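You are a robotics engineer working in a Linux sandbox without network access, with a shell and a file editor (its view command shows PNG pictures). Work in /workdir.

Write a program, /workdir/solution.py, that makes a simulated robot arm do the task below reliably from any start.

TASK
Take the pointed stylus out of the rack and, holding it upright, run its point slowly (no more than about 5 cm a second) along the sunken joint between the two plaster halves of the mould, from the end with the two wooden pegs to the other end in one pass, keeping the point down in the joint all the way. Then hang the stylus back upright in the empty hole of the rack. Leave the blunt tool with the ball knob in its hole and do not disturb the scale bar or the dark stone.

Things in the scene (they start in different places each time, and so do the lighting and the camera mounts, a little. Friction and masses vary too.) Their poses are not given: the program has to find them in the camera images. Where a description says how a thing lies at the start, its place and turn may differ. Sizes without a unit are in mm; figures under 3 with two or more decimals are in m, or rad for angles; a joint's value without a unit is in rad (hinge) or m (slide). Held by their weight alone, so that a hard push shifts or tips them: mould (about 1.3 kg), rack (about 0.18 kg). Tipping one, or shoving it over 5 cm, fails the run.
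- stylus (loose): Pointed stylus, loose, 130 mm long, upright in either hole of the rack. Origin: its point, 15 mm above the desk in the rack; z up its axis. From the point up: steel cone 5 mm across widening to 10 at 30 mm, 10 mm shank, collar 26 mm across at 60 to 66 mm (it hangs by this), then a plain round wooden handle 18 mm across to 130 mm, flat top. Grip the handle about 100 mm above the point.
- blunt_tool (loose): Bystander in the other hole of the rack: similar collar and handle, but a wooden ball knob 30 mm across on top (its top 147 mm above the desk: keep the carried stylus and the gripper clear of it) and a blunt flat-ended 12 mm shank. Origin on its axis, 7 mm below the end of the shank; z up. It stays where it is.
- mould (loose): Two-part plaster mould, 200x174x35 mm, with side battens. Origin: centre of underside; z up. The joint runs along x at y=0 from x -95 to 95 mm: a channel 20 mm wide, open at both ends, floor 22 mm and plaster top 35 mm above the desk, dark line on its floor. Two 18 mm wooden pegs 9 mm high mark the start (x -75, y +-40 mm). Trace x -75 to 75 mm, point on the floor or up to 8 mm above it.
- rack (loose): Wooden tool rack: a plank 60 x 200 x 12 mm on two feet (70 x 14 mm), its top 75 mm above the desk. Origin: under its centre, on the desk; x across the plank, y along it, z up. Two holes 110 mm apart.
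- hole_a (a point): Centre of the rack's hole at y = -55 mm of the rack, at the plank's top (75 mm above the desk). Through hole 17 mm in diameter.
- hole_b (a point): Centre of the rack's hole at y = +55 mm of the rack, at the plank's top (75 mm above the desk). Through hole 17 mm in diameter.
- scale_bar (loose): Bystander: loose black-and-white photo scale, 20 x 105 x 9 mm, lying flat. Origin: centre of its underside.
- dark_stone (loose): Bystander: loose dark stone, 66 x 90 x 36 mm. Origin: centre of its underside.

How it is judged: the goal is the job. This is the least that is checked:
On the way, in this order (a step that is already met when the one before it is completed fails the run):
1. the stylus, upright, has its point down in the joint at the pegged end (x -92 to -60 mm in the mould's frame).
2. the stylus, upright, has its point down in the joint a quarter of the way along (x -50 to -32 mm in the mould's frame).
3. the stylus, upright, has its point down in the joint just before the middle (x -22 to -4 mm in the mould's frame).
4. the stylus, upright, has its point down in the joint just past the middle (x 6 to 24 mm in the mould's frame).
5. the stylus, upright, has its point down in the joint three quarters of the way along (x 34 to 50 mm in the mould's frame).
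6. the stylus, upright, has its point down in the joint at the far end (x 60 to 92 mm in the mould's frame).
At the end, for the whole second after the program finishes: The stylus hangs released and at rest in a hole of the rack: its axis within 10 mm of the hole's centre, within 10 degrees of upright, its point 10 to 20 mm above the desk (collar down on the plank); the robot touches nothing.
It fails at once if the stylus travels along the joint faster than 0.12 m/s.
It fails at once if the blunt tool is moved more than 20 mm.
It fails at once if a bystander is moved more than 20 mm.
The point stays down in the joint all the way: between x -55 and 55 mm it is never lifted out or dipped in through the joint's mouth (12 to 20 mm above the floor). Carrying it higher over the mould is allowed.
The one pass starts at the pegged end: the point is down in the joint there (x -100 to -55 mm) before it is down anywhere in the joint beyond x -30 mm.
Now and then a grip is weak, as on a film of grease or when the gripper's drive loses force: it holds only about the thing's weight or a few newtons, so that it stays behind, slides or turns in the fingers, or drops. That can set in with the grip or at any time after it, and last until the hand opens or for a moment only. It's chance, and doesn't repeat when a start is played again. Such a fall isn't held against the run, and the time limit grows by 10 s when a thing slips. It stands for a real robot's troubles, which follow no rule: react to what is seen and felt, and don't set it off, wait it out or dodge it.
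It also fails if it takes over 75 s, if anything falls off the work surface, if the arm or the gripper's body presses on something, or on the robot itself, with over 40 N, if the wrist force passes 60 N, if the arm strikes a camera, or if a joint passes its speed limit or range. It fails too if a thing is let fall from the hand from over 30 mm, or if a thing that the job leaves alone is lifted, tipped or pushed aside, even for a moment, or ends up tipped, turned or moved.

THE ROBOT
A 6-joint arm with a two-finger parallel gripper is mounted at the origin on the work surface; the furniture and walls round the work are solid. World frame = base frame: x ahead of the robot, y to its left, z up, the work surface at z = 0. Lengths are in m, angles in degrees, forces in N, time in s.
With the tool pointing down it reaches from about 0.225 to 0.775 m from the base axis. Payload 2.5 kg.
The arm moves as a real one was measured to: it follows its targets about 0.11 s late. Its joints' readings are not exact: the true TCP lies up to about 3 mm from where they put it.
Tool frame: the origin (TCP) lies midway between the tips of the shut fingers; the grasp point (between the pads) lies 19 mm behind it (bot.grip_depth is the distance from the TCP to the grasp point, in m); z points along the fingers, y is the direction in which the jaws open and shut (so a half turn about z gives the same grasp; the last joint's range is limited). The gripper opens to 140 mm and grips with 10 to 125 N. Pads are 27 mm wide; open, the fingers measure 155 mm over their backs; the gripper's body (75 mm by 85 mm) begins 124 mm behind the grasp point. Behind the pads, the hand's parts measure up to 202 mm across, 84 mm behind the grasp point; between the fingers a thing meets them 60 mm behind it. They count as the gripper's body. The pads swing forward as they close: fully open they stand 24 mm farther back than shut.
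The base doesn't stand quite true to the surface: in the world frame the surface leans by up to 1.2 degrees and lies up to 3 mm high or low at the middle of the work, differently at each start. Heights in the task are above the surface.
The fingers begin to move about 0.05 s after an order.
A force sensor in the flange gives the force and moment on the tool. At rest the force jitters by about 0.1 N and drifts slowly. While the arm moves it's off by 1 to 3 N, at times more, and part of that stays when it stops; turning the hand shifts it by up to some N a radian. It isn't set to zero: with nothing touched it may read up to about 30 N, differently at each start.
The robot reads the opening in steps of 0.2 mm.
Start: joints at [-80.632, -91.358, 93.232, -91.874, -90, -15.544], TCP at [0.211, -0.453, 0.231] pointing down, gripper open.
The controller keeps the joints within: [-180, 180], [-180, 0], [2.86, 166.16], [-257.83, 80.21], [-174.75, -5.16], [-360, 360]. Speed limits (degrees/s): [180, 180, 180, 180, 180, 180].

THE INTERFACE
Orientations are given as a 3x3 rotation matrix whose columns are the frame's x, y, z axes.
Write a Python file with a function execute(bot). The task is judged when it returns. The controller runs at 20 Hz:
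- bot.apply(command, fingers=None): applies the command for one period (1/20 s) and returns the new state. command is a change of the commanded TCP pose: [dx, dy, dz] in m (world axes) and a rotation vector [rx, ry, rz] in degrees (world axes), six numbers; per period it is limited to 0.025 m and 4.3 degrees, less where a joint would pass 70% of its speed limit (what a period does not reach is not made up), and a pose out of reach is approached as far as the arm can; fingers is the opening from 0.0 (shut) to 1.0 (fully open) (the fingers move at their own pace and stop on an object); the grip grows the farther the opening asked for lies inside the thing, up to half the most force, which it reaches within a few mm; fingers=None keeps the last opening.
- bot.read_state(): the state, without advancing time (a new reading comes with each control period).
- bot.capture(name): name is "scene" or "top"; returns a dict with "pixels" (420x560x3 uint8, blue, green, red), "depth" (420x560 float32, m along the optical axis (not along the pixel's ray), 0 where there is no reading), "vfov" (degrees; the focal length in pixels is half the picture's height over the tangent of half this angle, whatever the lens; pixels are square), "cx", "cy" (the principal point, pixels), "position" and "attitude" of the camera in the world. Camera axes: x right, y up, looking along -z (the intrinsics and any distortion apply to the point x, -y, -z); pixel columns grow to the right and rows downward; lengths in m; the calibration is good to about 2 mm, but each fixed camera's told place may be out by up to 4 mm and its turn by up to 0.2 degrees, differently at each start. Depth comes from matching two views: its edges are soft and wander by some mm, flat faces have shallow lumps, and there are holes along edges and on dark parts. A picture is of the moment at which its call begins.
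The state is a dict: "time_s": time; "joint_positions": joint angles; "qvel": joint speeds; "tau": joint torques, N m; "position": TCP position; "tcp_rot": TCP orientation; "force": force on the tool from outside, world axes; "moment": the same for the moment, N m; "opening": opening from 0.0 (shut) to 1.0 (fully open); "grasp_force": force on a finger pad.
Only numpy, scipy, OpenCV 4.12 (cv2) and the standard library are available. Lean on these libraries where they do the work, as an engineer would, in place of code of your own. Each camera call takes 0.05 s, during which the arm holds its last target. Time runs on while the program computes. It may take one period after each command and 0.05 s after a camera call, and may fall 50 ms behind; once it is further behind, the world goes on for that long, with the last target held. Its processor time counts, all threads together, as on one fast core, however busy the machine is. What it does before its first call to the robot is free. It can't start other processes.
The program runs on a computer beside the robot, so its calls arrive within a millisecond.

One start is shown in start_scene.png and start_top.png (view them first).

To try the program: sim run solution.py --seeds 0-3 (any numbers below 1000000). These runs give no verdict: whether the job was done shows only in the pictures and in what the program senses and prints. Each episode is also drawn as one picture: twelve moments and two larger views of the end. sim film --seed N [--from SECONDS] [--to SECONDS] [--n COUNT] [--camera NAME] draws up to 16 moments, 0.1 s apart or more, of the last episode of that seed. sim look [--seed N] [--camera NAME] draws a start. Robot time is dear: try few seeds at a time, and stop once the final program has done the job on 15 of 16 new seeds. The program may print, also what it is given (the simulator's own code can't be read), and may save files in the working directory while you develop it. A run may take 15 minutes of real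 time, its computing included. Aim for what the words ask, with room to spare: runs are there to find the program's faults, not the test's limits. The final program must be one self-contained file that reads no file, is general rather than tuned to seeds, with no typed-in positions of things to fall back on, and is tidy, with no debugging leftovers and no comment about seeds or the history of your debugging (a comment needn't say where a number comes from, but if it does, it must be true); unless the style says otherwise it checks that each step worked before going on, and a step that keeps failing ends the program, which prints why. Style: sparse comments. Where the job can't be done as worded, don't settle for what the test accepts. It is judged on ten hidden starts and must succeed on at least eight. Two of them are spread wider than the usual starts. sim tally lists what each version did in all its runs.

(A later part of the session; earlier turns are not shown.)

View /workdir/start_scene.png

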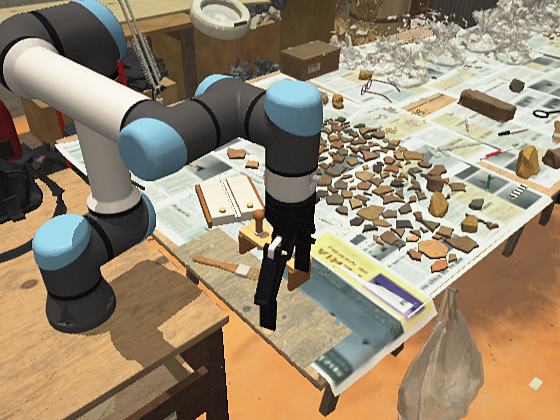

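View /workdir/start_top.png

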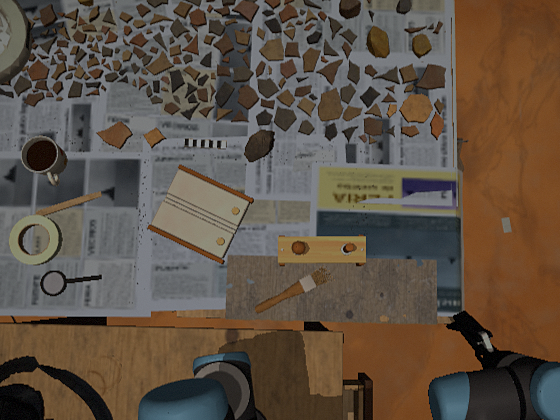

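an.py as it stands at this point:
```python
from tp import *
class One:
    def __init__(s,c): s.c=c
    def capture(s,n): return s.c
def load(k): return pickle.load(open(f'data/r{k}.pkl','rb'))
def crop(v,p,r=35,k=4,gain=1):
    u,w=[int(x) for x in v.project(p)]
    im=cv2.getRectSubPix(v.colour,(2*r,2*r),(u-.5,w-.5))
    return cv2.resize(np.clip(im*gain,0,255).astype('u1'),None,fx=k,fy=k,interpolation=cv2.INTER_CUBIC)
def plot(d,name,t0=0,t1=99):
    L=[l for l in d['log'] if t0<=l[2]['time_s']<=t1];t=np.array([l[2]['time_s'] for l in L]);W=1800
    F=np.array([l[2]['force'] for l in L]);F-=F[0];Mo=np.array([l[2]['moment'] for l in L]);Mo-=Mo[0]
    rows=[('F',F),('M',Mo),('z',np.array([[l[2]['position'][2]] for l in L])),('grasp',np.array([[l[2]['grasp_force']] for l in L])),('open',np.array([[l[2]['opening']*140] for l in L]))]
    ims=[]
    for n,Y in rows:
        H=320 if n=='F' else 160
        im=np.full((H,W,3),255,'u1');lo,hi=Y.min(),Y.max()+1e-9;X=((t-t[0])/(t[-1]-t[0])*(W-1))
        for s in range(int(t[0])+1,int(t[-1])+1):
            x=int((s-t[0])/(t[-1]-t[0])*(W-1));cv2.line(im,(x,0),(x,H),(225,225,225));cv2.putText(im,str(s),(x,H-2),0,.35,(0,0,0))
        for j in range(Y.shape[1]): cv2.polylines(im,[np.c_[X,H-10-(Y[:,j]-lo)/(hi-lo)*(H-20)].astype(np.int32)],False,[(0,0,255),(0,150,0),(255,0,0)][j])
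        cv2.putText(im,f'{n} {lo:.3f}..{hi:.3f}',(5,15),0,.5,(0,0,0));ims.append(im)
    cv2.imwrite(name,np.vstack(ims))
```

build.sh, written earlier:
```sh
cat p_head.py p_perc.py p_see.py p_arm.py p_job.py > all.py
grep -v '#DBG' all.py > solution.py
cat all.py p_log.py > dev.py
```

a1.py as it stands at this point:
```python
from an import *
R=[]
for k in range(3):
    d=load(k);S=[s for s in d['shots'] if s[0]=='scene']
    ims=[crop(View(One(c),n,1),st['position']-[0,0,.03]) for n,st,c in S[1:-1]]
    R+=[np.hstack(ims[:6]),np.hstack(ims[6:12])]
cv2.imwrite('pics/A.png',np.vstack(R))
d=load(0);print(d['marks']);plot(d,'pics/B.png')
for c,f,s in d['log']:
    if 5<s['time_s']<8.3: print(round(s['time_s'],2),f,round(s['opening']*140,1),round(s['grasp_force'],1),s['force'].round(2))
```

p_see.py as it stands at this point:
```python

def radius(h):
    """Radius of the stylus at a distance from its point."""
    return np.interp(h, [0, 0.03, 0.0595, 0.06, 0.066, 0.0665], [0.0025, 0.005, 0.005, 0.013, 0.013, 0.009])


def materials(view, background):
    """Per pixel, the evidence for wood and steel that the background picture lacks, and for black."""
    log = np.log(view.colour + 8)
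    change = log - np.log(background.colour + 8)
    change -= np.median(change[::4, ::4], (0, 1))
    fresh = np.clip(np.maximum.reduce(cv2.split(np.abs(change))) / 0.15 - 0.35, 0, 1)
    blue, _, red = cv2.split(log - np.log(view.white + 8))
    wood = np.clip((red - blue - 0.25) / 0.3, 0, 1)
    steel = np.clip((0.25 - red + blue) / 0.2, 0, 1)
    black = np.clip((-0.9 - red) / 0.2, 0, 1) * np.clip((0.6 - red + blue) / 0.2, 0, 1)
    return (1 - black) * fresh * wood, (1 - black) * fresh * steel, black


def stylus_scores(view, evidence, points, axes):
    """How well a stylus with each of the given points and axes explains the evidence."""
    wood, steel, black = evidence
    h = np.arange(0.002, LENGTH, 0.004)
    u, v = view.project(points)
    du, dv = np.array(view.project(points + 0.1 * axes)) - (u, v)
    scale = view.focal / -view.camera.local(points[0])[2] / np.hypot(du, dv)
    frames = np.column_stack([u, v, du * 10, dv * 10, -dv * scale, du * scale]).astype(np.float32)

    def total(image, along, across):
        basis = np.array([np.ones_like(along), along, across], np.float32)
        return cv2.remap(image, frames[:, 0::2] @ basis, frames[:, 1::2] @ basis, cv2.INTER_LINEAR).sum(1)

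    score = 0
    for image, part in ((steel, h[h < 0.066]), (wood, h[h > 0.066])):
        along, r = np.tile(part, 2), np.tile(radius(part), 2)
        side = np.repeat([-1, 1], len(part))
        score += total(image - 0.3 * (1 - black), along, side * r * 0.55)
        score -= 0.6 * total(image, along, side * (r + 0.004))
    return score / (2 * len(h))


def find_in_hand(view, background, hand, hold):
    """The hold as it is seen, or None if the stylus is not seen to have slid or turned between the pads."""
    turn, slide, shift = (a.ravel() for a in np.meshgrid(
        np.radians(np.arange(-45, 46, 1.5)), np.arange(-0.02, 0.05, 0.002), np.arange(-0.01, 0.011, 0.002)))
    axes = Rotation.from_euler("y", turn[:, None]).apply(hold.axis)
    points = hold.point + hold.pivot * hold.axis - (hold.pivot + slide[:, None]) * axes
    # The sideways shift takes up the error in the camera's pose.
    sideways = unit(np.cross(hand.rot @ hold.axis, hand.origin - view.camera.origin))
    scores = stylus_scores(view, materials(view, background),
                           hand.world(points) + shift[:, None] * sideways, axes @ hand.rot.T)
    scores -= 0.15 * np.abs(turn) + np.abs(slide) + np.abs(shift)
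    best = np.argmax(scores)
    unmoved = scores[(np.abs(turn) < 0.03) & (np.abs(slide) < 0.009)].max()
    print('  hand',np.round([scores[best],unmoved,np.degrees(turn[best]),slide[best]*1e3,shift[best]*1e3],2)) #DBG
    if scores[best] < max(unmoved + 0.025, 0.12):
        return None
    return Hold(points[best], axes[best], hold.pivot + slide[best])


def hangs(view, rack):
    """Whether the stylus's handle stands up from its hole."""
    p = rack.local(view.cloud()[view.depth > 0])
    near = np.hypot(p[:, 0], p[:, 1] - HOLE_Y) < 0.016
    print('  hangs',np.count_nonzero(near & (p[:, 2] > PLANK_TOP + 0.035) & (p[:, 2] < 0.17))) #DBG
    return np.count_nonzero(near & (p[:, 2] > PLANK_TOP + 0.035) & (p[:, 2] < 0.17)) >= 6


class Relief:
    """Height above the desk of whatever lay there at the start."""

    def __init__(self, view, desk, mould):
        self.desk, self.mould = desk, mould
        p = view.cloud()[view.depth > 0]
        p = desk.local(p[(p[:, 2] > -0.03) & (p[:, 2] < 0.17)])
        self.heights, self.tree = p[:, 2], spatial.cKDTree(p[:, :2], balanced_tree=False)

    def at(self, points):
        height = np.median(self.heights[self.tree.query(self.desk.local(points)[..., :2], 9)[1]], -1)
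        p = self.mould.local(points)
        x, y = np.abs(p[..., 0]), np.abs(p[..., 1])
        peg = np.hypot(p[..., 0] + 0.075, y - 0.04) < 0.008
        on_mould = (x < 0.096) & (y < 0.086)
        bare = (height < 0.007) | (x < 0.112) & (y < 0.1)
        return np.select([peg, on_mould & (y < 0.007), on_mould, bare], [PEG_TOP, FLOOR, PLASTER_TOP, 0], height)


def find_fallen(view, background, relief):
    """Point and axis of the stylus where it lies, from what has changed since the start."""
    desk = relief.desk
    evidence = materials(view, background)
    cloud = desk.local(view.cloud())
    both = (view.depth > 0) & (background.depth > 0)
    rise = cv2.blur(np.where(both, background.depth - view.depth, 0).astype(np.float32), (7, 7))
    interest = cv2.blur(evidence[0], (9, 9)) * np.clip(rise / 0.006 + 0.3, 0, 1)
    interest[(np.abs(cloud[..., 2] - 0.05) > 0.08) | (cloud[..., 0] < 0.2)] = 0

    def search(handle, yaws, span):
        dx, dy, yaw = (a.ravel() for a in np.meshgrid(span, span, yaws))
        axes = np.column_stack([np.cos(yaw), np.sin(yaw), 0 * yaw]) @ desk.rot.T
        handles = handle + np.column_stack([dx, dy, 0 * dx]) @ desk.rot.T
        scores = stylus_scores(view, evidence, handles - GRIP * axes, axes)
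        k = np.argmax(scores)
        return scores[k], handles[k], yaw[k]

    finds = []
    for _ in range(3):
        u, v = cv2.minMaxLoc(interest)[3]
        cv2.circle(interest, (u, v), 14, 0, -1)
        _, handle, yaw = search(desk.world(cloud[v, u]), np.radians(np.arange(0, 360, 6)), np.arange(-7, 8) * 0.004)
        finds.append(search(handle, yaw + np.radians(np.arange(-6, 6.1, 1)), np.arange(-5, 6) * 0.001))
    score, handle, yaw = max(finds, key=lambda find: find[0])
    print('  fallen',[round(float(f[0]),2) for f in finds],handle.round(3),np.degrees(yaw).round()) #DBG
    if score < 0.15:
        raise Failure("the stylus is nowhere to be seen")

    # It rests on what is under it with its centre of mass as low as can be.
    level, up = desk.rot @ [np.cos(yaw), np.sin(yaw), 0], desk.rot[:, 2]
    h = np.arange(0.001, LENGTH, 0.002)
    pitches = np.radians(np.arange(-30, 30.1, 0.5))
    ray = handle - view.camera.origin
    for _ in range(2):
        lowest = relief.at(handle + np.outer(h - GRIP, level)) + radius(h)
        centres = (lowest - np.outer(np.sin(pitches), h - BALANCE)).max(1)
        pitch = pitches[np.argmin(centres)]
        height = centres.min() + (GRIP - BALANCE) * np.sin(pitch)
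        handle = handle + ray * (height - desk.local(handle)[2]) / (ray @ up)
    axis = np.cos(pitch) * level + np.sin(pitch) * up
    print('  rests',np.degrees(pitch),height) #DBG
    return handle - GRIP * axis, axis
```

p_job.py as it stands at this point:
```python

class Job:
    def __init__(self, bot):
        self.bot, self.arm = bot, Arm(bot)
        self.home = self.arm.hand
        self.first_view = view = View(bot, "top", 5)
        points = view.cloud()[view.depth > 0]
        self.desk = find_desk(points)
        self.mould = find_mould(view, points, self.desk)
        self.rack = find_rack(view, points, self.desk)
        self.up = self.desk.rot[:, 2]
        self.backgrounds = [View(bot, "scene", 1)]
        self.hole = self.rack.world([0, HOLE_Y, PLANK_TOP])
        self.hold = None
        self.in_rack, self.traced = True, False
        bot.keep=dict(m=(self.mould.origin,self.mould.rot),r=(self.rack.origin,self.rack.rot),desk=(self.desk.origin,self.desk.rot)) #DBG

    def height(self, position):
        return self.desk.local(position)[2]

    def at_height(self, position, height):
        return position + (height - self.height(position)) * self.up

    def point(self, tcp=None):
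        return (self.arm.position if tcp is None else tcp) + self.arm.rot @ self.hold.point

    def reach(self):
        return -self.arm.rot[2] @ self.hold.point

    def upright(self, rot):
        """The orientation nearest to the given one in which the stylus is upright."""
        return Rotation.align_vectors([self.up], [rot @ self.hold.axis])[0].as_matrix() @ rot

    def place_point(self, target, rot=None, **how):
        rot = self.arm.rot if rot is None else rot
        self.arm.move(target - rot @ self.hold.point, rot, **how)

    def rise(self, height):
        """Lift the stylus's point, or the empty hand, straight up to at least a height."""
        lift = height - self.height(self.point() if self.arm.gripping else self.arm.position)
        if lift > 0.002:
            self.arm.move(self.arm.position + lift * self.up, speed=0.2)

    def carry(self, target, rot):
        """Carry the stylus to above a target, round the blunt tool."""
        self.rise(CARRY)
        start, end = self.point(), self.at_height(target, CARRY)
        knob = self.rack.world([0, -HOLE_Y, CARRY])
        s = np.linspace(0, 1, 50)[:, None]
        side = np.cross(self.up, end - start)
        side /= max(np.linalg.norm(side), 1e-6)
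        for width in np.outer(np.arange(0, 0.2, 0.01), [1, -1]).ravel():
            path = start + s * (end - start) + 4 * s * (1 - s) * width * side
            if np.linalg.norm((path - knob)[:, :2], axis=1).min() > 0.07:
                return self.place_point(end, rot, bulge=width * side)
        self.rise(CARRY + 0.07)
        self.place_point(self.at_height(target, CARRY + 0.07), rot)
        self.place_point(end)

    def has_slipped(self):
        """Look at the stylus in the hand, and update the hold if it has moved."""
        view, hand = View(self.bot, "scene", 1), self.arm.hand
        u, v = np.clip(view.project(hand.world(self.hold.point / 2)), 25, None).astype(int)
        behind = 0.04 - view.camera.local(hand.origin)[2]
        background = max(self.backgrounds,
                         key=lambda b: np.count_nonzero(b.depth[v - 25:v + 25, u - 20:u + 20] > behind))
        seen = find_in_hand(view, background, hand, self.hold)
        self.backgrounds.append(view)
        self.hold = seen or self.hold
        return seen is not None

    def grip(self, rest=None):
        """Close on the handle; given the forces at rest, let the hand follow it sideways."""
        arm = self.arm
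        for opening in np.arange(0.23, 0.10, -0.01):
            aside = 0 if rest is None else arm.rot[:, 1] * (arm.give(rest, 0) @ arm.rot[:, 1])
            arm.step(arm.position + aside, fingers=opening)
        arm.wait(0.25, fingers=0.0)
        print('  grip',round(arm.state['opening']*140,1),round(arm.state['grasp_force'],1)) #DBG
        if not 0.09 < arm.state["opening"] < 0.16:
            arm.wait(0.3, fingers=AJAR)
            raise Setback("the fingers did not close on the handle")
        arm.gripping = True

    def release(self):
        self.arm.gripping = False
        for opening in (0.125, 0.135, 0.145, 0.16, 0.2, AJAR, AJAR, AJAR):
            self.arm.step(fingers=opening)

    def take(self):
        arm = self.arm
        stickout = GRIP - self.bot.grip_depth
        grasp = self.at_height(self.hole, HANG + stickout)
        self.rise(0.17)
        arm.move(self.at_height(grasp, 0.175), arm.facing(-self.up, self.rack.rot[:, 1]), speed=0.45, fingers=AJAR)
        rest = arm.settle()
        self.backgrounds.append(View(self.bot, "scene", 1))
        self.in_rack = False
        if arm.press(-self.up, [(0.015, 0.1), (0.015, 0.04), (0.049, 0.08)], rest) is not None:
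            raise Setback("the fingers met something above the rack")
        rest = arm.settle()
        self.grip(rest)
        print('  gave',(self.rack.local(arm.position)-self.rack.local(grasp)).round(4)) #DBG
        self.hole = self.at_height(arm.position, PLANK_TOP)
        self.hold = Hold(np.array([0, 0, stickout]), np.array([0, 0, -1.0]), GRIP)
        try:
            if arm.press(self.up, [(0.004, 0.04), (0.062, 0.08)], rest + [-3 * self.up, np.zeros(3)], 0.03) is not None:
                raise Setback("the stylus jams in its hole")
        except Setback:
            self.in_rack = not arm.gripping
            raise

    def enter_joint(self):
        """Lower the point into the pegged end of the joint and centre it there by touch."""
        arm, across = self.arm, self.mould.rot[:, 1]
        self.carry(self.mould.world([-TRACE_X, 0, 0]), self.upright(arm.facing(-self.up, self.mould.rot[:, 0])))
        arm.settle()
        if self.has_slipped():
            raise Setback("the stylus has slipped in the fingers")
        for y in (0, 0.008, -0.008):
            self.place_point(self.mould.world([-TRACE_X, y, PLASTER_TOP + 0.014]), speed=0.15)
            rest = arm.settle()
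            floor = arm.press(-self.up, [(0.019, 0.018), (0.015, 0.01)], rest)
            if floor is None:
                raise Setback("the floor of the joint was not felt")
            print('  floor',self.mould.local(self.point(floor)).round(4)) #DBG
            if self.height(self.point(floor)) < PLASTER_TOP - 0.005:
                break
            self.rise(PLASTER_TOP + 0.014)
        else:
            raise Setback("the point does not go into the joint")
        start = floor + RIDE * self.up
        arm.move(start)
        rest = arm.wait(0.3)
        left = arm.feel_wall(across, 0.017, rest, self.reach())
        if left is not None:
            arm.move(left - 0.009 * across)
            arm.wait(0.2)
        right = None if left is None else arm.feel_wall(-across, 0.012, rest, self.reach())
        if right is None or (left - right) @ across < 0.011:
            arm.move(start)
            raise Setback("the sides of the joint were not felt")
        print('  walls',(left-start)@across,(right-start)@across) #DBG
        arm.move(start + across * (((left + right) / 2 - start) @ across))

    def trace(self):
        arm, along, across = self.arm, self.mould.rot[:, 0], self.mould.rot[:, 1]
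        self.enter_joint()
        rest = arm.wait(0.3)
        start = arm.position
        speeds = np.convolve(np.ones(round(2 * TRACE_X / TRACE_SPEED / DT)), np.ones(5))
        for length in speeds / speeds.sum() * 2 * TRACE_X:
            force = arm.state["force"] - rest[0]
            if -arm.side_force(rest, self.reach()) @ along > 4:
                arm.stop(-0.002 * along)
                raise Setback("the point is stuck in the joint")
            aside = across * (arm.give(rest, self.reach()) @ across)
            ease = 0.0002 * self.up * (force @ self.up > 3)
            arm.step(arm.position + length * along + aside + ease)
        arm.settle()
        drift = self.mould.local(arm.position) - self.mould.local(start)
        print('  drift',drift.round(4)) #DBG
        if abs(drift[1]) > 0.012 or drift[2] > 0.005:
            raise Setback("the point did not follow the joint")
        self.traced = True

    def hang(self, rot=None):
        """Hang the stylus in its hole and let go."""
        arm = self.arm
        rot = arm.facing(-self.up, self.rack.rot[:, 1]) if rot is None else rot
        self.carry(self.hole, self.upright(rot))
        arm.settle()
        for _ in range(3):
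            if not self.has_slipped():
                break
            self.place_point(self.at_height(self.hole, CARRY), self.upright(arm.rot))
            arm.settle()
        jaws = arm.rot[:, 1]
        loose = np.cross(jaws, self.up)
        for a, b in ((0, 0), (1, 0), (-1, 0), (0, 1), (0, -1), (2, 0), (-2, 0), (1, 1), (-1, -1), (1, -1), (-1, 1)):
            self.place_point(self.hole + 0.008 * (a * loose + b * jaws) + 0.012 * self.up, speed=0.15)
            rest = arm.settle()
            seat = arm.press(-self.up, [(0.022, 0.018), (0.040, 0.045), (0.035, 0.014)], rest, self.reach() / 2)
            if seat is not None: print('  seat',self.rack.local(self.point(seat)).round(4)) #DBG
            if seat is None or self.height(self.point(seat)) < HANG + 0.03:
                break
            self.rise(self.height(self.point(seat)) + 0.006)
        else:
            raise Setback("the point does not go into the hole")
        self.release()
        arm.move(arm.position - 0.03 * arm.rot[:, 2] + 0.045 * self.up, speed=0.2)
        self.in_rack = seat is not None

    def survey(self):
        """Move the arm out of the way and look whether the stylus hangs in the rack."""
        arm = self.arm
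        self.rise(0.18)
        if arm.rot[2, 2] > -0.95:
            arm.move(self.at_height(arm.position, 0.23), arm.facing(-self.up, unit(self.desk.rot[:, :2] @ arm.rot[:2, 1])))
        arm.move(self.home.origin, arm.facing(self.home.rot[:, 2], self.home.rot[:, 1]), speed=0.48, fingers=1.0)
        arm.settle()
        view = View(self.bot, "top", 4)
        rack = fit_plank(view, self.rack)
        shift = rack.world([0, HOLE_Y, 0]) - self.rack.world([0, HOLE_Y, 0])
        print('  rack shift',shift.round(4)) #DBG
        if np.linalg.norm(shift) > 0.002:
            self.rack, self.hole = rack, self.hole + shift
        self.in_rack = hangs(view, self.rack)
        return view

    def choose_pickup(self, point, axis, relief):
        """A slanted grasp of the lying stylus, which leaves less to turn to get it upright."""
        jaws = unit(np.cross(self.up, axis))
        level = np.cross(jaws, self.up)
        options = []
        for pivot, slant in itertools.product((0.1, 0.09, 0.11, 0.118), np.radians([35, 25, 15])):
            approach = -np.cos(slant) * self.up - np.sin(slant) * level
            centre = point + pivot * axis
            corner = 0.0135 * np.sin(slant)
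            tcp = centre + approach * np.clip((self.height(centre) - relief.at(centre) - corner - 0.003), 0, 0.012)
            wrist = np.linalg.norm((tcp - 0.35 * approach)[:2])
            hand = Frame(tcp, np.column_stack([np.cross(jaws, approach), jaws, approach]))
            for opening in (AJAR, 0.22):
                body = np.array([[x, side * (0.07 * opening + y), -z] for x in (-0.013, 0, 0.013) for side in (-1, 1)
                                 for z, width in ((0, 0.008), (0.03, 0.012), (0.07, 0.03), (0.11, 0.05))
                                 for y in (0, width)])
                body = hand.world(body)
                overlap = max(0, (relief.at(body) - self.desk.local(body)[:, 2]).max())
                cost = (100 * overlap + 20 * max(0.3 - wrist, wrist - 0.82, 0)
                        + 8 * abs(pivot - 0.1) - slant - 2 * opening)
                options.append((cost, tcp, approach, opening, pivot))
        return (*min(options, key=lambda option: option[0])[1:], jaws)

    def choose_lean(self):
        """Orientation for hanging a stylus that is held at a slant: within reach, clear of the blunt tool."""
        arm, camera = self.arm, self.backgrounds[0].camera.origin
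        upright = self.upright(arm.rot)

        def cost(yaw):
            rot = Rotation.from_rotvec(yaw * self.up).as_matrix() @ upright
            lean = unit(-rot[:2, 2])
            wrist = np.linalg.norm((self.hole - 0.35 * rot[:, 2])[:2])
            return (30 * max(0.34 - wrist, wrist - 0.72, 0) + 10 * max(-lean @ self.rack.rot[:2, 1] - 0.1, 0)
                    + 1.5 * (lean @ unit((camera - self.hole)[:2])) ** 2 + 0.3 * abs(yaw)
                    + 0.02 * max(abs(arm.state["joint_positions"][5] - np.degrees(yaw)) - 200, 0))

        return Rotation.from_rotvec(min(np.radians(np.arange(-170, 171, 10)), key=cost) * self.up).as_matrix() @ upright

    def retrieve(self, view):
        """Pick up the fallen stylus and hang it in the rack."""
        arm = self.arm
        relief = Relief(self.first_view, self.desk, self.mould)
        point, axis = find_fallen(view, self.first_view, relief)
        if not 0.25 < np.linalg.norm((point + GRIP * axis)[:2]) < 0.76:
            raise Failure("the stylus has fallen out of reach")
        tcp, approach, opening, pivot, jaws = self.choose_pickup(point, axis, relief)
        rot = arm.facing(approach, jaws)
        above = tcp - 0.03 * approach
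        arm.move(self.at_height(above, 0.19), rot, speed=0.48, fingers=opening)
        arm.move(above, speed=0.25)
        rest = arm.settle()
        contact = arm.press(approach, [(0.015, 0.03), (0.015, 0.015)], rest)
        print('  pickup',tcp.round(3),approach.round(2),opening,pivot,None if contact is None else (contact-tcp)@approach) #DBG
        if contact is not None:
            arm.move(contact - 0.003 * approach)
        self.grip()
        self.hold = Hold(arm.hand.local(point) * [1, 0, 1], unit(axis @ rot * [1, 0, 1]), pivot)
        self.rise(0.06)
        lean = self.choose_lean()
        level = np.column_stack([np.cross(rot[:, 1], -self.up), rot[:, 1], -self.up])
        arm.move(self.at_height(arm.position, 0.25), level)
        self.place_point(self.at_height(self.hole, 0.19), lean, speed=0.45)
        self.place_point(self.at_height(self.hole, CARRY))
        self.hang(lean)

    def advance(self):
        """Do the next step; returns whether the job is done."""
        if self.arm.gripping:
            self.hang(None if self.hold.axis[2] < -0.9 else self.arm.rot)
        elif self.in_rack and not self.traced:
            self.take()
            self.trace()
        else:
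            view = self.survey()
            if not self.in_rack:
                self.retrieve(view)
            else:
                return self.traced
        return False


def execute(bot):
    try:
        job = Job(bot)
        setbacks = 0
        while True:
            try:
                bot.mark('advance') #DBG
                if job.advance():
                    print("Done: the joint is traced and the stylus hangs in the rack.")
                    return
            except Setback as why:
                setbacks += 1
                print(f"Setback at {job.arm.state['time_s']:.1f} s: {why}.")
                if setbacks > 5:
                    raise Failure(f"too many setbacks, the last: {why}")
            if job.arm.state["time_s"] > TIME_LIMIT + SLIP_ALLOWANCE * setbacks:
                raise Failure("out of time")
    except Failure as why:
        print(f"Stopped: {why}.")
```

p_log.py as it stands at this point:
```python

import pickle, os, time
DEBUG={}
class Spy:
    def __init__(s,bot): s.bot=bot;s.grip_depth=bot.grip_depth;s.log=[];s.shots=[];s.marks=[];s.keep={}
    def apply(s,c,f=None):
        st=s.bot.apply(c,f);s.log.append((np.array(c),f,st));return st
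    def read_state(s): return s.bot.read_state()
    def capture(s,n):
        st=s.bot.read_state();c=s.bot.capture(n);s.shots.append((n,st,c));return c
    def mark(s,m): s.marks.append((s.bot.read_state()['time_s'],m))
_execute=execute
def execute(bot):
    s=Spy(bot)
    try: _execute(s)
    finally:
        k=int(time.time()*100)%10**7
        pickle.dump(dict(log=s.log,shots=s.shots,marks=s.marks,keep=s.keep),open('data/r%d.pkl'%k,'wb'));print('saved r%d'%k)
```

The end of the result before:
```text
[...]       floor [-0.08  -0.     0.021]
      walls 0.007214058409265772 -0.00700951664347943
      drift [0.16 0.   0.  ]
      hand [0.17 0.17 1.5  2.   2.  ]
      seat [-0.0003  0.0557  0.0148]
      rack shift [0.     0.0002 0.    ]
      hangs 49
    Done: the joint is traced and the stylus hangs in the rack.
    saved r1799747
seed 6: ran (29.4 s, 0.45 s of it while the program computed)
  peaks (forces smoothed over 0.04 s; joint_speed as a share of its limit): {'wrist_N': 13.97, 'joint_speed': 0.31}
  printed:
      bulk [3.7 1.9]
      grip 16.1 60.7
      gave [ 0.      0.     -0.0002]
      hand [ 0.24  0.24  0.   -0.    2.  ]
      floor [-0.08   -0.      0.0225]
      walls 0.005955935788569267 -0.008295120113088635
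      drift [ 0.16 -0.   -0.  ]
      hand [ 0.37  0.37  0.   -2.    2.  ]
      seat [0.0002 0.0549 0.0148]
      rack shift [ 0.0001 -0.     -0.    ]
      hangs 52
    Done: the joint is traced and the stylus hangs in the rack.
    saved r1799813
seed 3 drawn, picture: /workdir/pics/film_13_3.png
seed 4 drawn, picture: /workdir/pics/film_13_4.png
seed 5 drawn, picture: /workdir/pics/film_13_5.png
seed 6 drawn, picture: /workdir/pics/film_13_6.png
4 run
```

```bash
cd /workdir; cat > a5.py <<'E'
from an import *
exec(open('p_see.py').read())
R=[]
for k in sys.argv[1:]:
    d=load(k);S=[s for s in d['shots'] if s[0]=='scene'];a=[]
    V=[View(One(c),n,1) for n,st,c in S]
    for i in range(2,len(S)):
        st=S[i][1];v=View(One(S[i][2]),0,1);hand=Frame(st['position'],st['tcp_rot']);p=st['position']-[0,0,.03]
        u,w=np.clip(v.project(p),25,None).astype(int);behind=.04-v.camera.local(hand.origin)[2]
        bg=max(V[:i],key=lambda b:np.count_nonzero(b.depth[w-25:w+25,u-20:u+20]>behind))
        a.append(crop(v,p));a.append(crop(bg,p));w,s,bl=materials(v,bg);v.colour=np.dstack([s,bl*.5,w]).astype('f4')*255;a.append(crop(v,p))
    while len(a)%6: a.append(a[0]*0)
    R+=[np.hstack(a[i:i+6]) for i in range(0,len(a),6)]
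cv2.imwrite('pics/A.png',np.vstack(R))
E
python3 a5.py 1799341 1800364 1799747 1799813; python3 -c "
from an import *
plot(load(1799813),'pics/B.png')"
```

View /workdir/pics/A.png

View /workdir/pics/B.png

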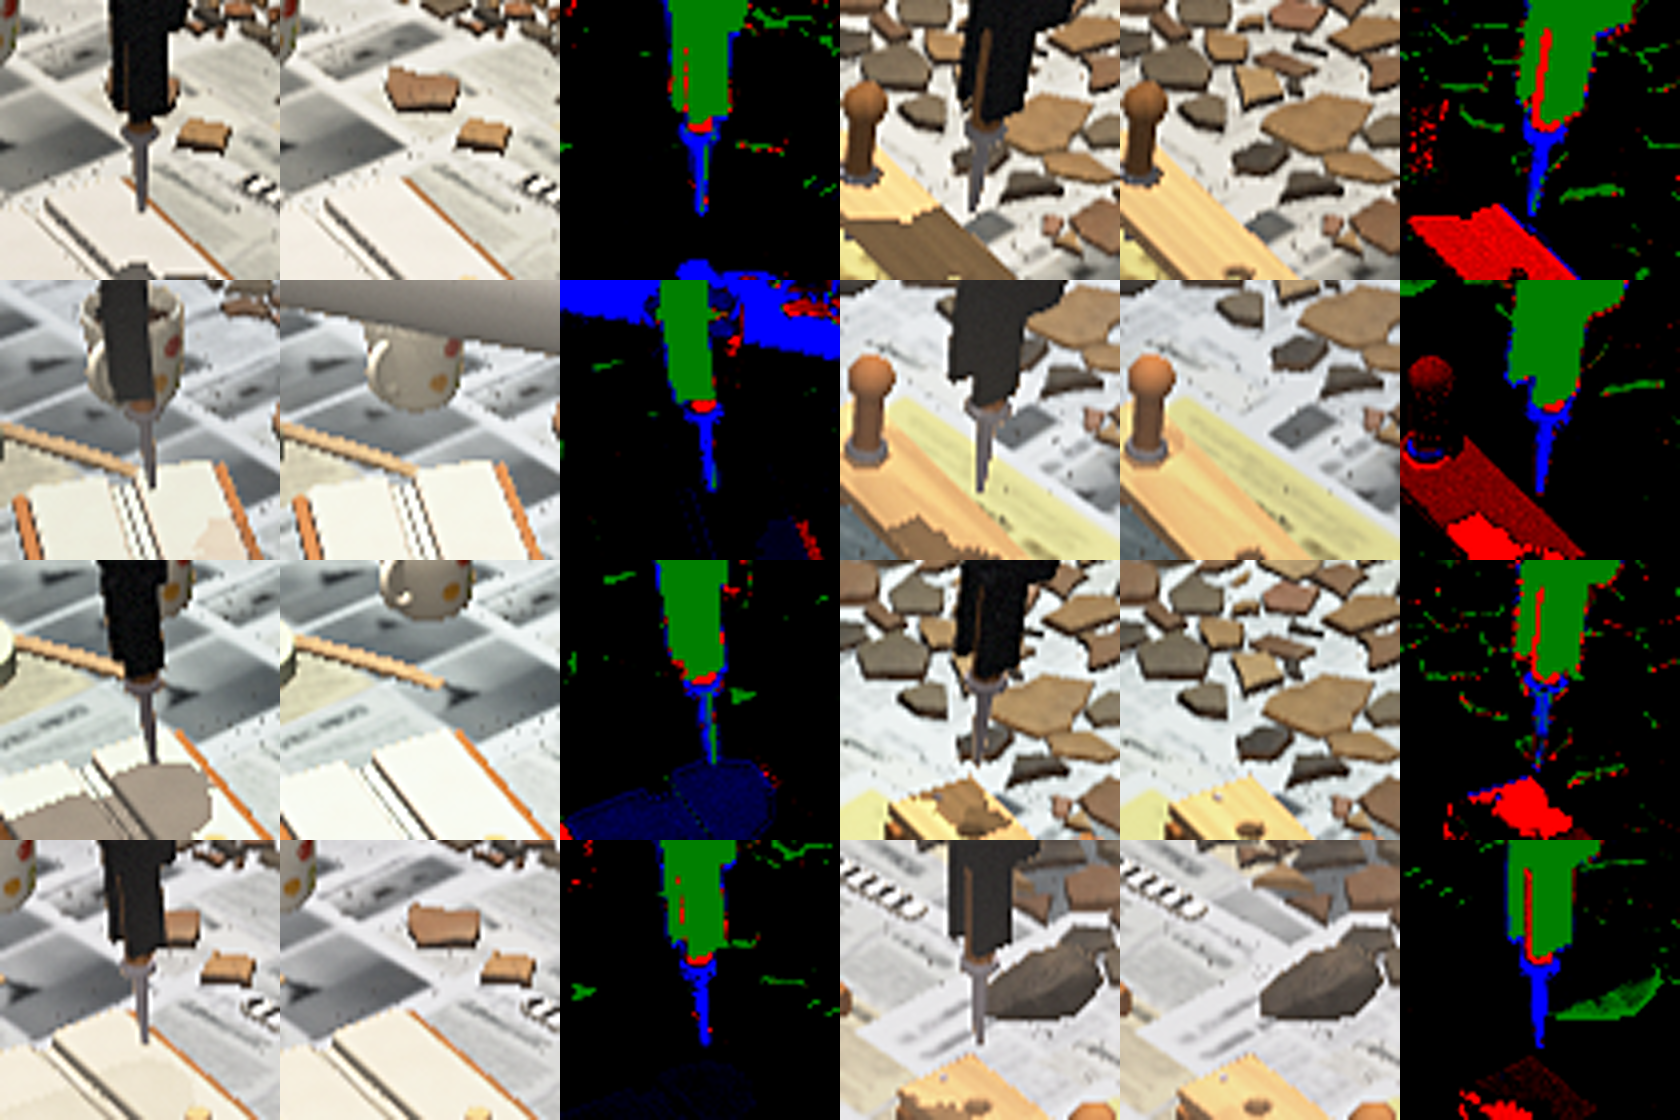

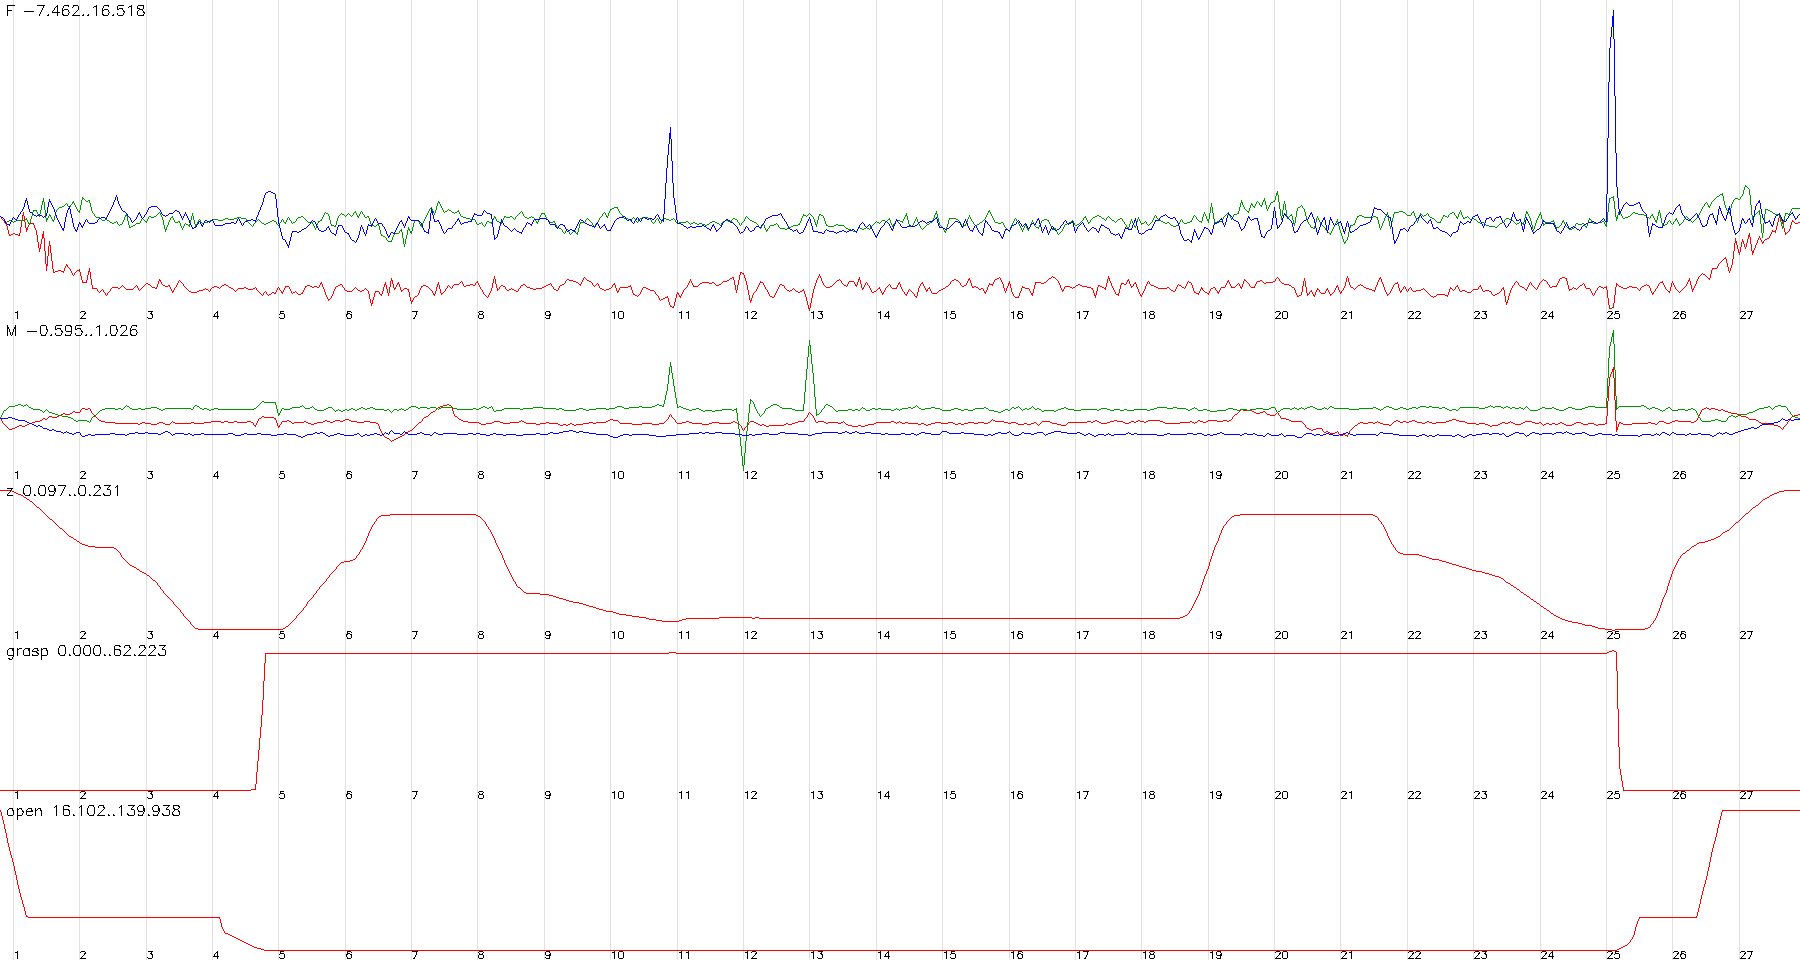

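```bash
cd /workdir; python3 - <<'E'
s=open('p_see.py').read()
s=s.replace("""    return (1 - black) * fresh * wood""","""    black = cv2.morphologyEx(black, cv2.MORPH_OPEN, np.ones((5, 5), np.uint8))
    return (1 - black) * fresh * wood""").replace("and for black.","and for the black fingers.")
open('p_see.py','w').write(s)
s=open('p_job.py').read()
s=s.replace("[(0.015, 0.1), (0.015, 0.04), (0.049, 0.08)]","[(0.022, 0.1), (0.016, 0.03), (0.041, 0.08)]").replace("(0.035, 0.014)","(0.035, 0.011)")
open('p_job.py','w').write(s)
s=open('p_log.py').read()
s=s.replace("""        st=s.bot.apply(c,f)""","""        now=s.bot.read_state()
        if s.t0 is None and now['grasp_force']>50: s.t0=now['time_s']
        if FAULT and s.t0 is not None and now['time_s']>s.t0+FAULT[0] and s.n<=FAULT[2]:
            if s.n==0: print('INJECT',FAULT,now['time_s'],now['position'].round(3))
            f=FAULT[1] if s.n<FAULT[2] else 0.;s.n+=1
        st=s.bot.apply(c,f)""").replace("s.keep={}","s.keep={};s.t0=None;s.n=0").replace("DEBUG={}","FAULT=None")
open('p_log.py','w').write(s)
E
sh build.sh; cat > inj.sh <<'E'
sed "s/^FAULT=None/FAULT=($2,$3,$4)/" dev.py > inj_$1.py; sim run inj_$1.py --seeds $1
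E
sh inj.sh 7 2.2 0.2 6; sh inj.sh 8 13.5 0.2 12
```

```text
seed 7: ran (50.35 s, 0.65 s of it while the program computed)
  peaks (forces smoothed over 0.04 s; joint_speed as a share of its limit): {'wrist_N': 4.11, 'joint_speed': 0.38}
  printed:
      bulk [5.3 1.7]
      grip 15.8 60.9
      gave [ 0.     -0.     -0.0002]
    INJECT (2.2, 0.2, 6) 7.125 [ 0.492 -0.22   0.211]
    Setback at 7.6 s: the stylus has left the fingers.
      rack shift [-0.     -0.0002 -0.    ]
      hangs 0
      fallen [0.51, 0.09, 0.51] [ 0.376 -0.104  0.026] 137.0
      rests 10.0 0.019774502922359438
      pickup [ 0.378 -0.106  0.014] [ 0.2  -0.16 -0.97] 0.22 0.1 None
      grip 12.0 62.8
    Setback at 14.9 s: the fingers did not close on the handle.
      rack shift [-0.     -0.0001 -0.    ]
      hangs 0
      fallen [0.51, 0.5, 0.06] [ 0.377 -0.105  0.023] 137.0
      rests 10.0 0.019774502922359438
      pickup [ 0.379 -0.106  0.014] [ 0.2  -0.16 -0.97] 0.22 0.1 None
      grip 12.0 62.9
    Setback at 23.4 s: the fingers did not close on the handle.
      rack shift [ 0. -0. -0.]
      hangs 0
      fallen [0.49, 0.49, 0.08] [ 0.377 -0.103  0.022] 135.0
      rests 10.0 0.019774502922359438
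      pickup [ 0.366 -0.092  0.017] [ 0.19 -0.17 -0.97] 0.32 0.118 None
      grip 7.8 53.9
    Setback at 31.9 s: the fingers did not close on the handle.
      rack shift [0. 0. 0.]
      hangs 0
      fallen [0.49, 0.5, 0.05] [ 0.378 -0.104  0.022] 136.0
      rests 10.0 0.019774502922359438
      pickup [ 0.38  -0.105  0.014] [ 0.2  -0.16 -0.97] 0.22 0.1 None
      grip 12.0 62.9
    Setback at 40.5 s: the fingers did not close on the handle.
      rack shift [-0.     -0.0001 -0.    ]
      hangs 0
      fallen [0.51, 0.51, 0.07] [ 0.377 -0.102  0.021] 135.0
      rests 10.0 0.019774502922359438
      pickup [ 0.367 -0.091  0.017] [ 0.19 -0.17 -0.97] 0.32 0.118 None
      grip 7.8 53.8
    Setback at 49.0 s: the fingers did not close on the handle.
    Stopped: too many setbacks, the last: the fingers did not close on the handle.
    saved r1813847
seed 7 drawn, picture: /workdir/pics/film_14_7.png
1 run
seed 8: ran (30.52 s, 0.42 s of it while the program computed)
  peaks (forces smoothed over 0.04 s; joint_speed as a share of its limit): {'wrist_N': 8.2, 'joint_speed': 0.3}
  printed:
      bulk [3.8 2. ]
      grip 16.1 60.7
      gave [-0.      0.0001 -0.0002]
      hand [ 0.38  0.38  1.5  -0.   -2.  ]
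      floor [-0.08   -0.      0.0206]
      walls 0.007729391114941998 -0.00655658822127051
    INJECT (13.5, 0.2, 12) 18.675 [0.401 0.171 0.107]
      drift [ 0.16 -0.   -0.  ]
      hand [ 0.26  0.26  1.5   2.   -2.  ]
      seat [0.0001 0.055  0.0186]
      rack shift [ 0.0001  0.0001 -0.    ]
      hangs 52
    Done: the joint is traced and the stylus hangs in the rack.
    saved r1820276
seed 8 drawn, picture: /workdir/pics/film_15_8.png
1 run
```

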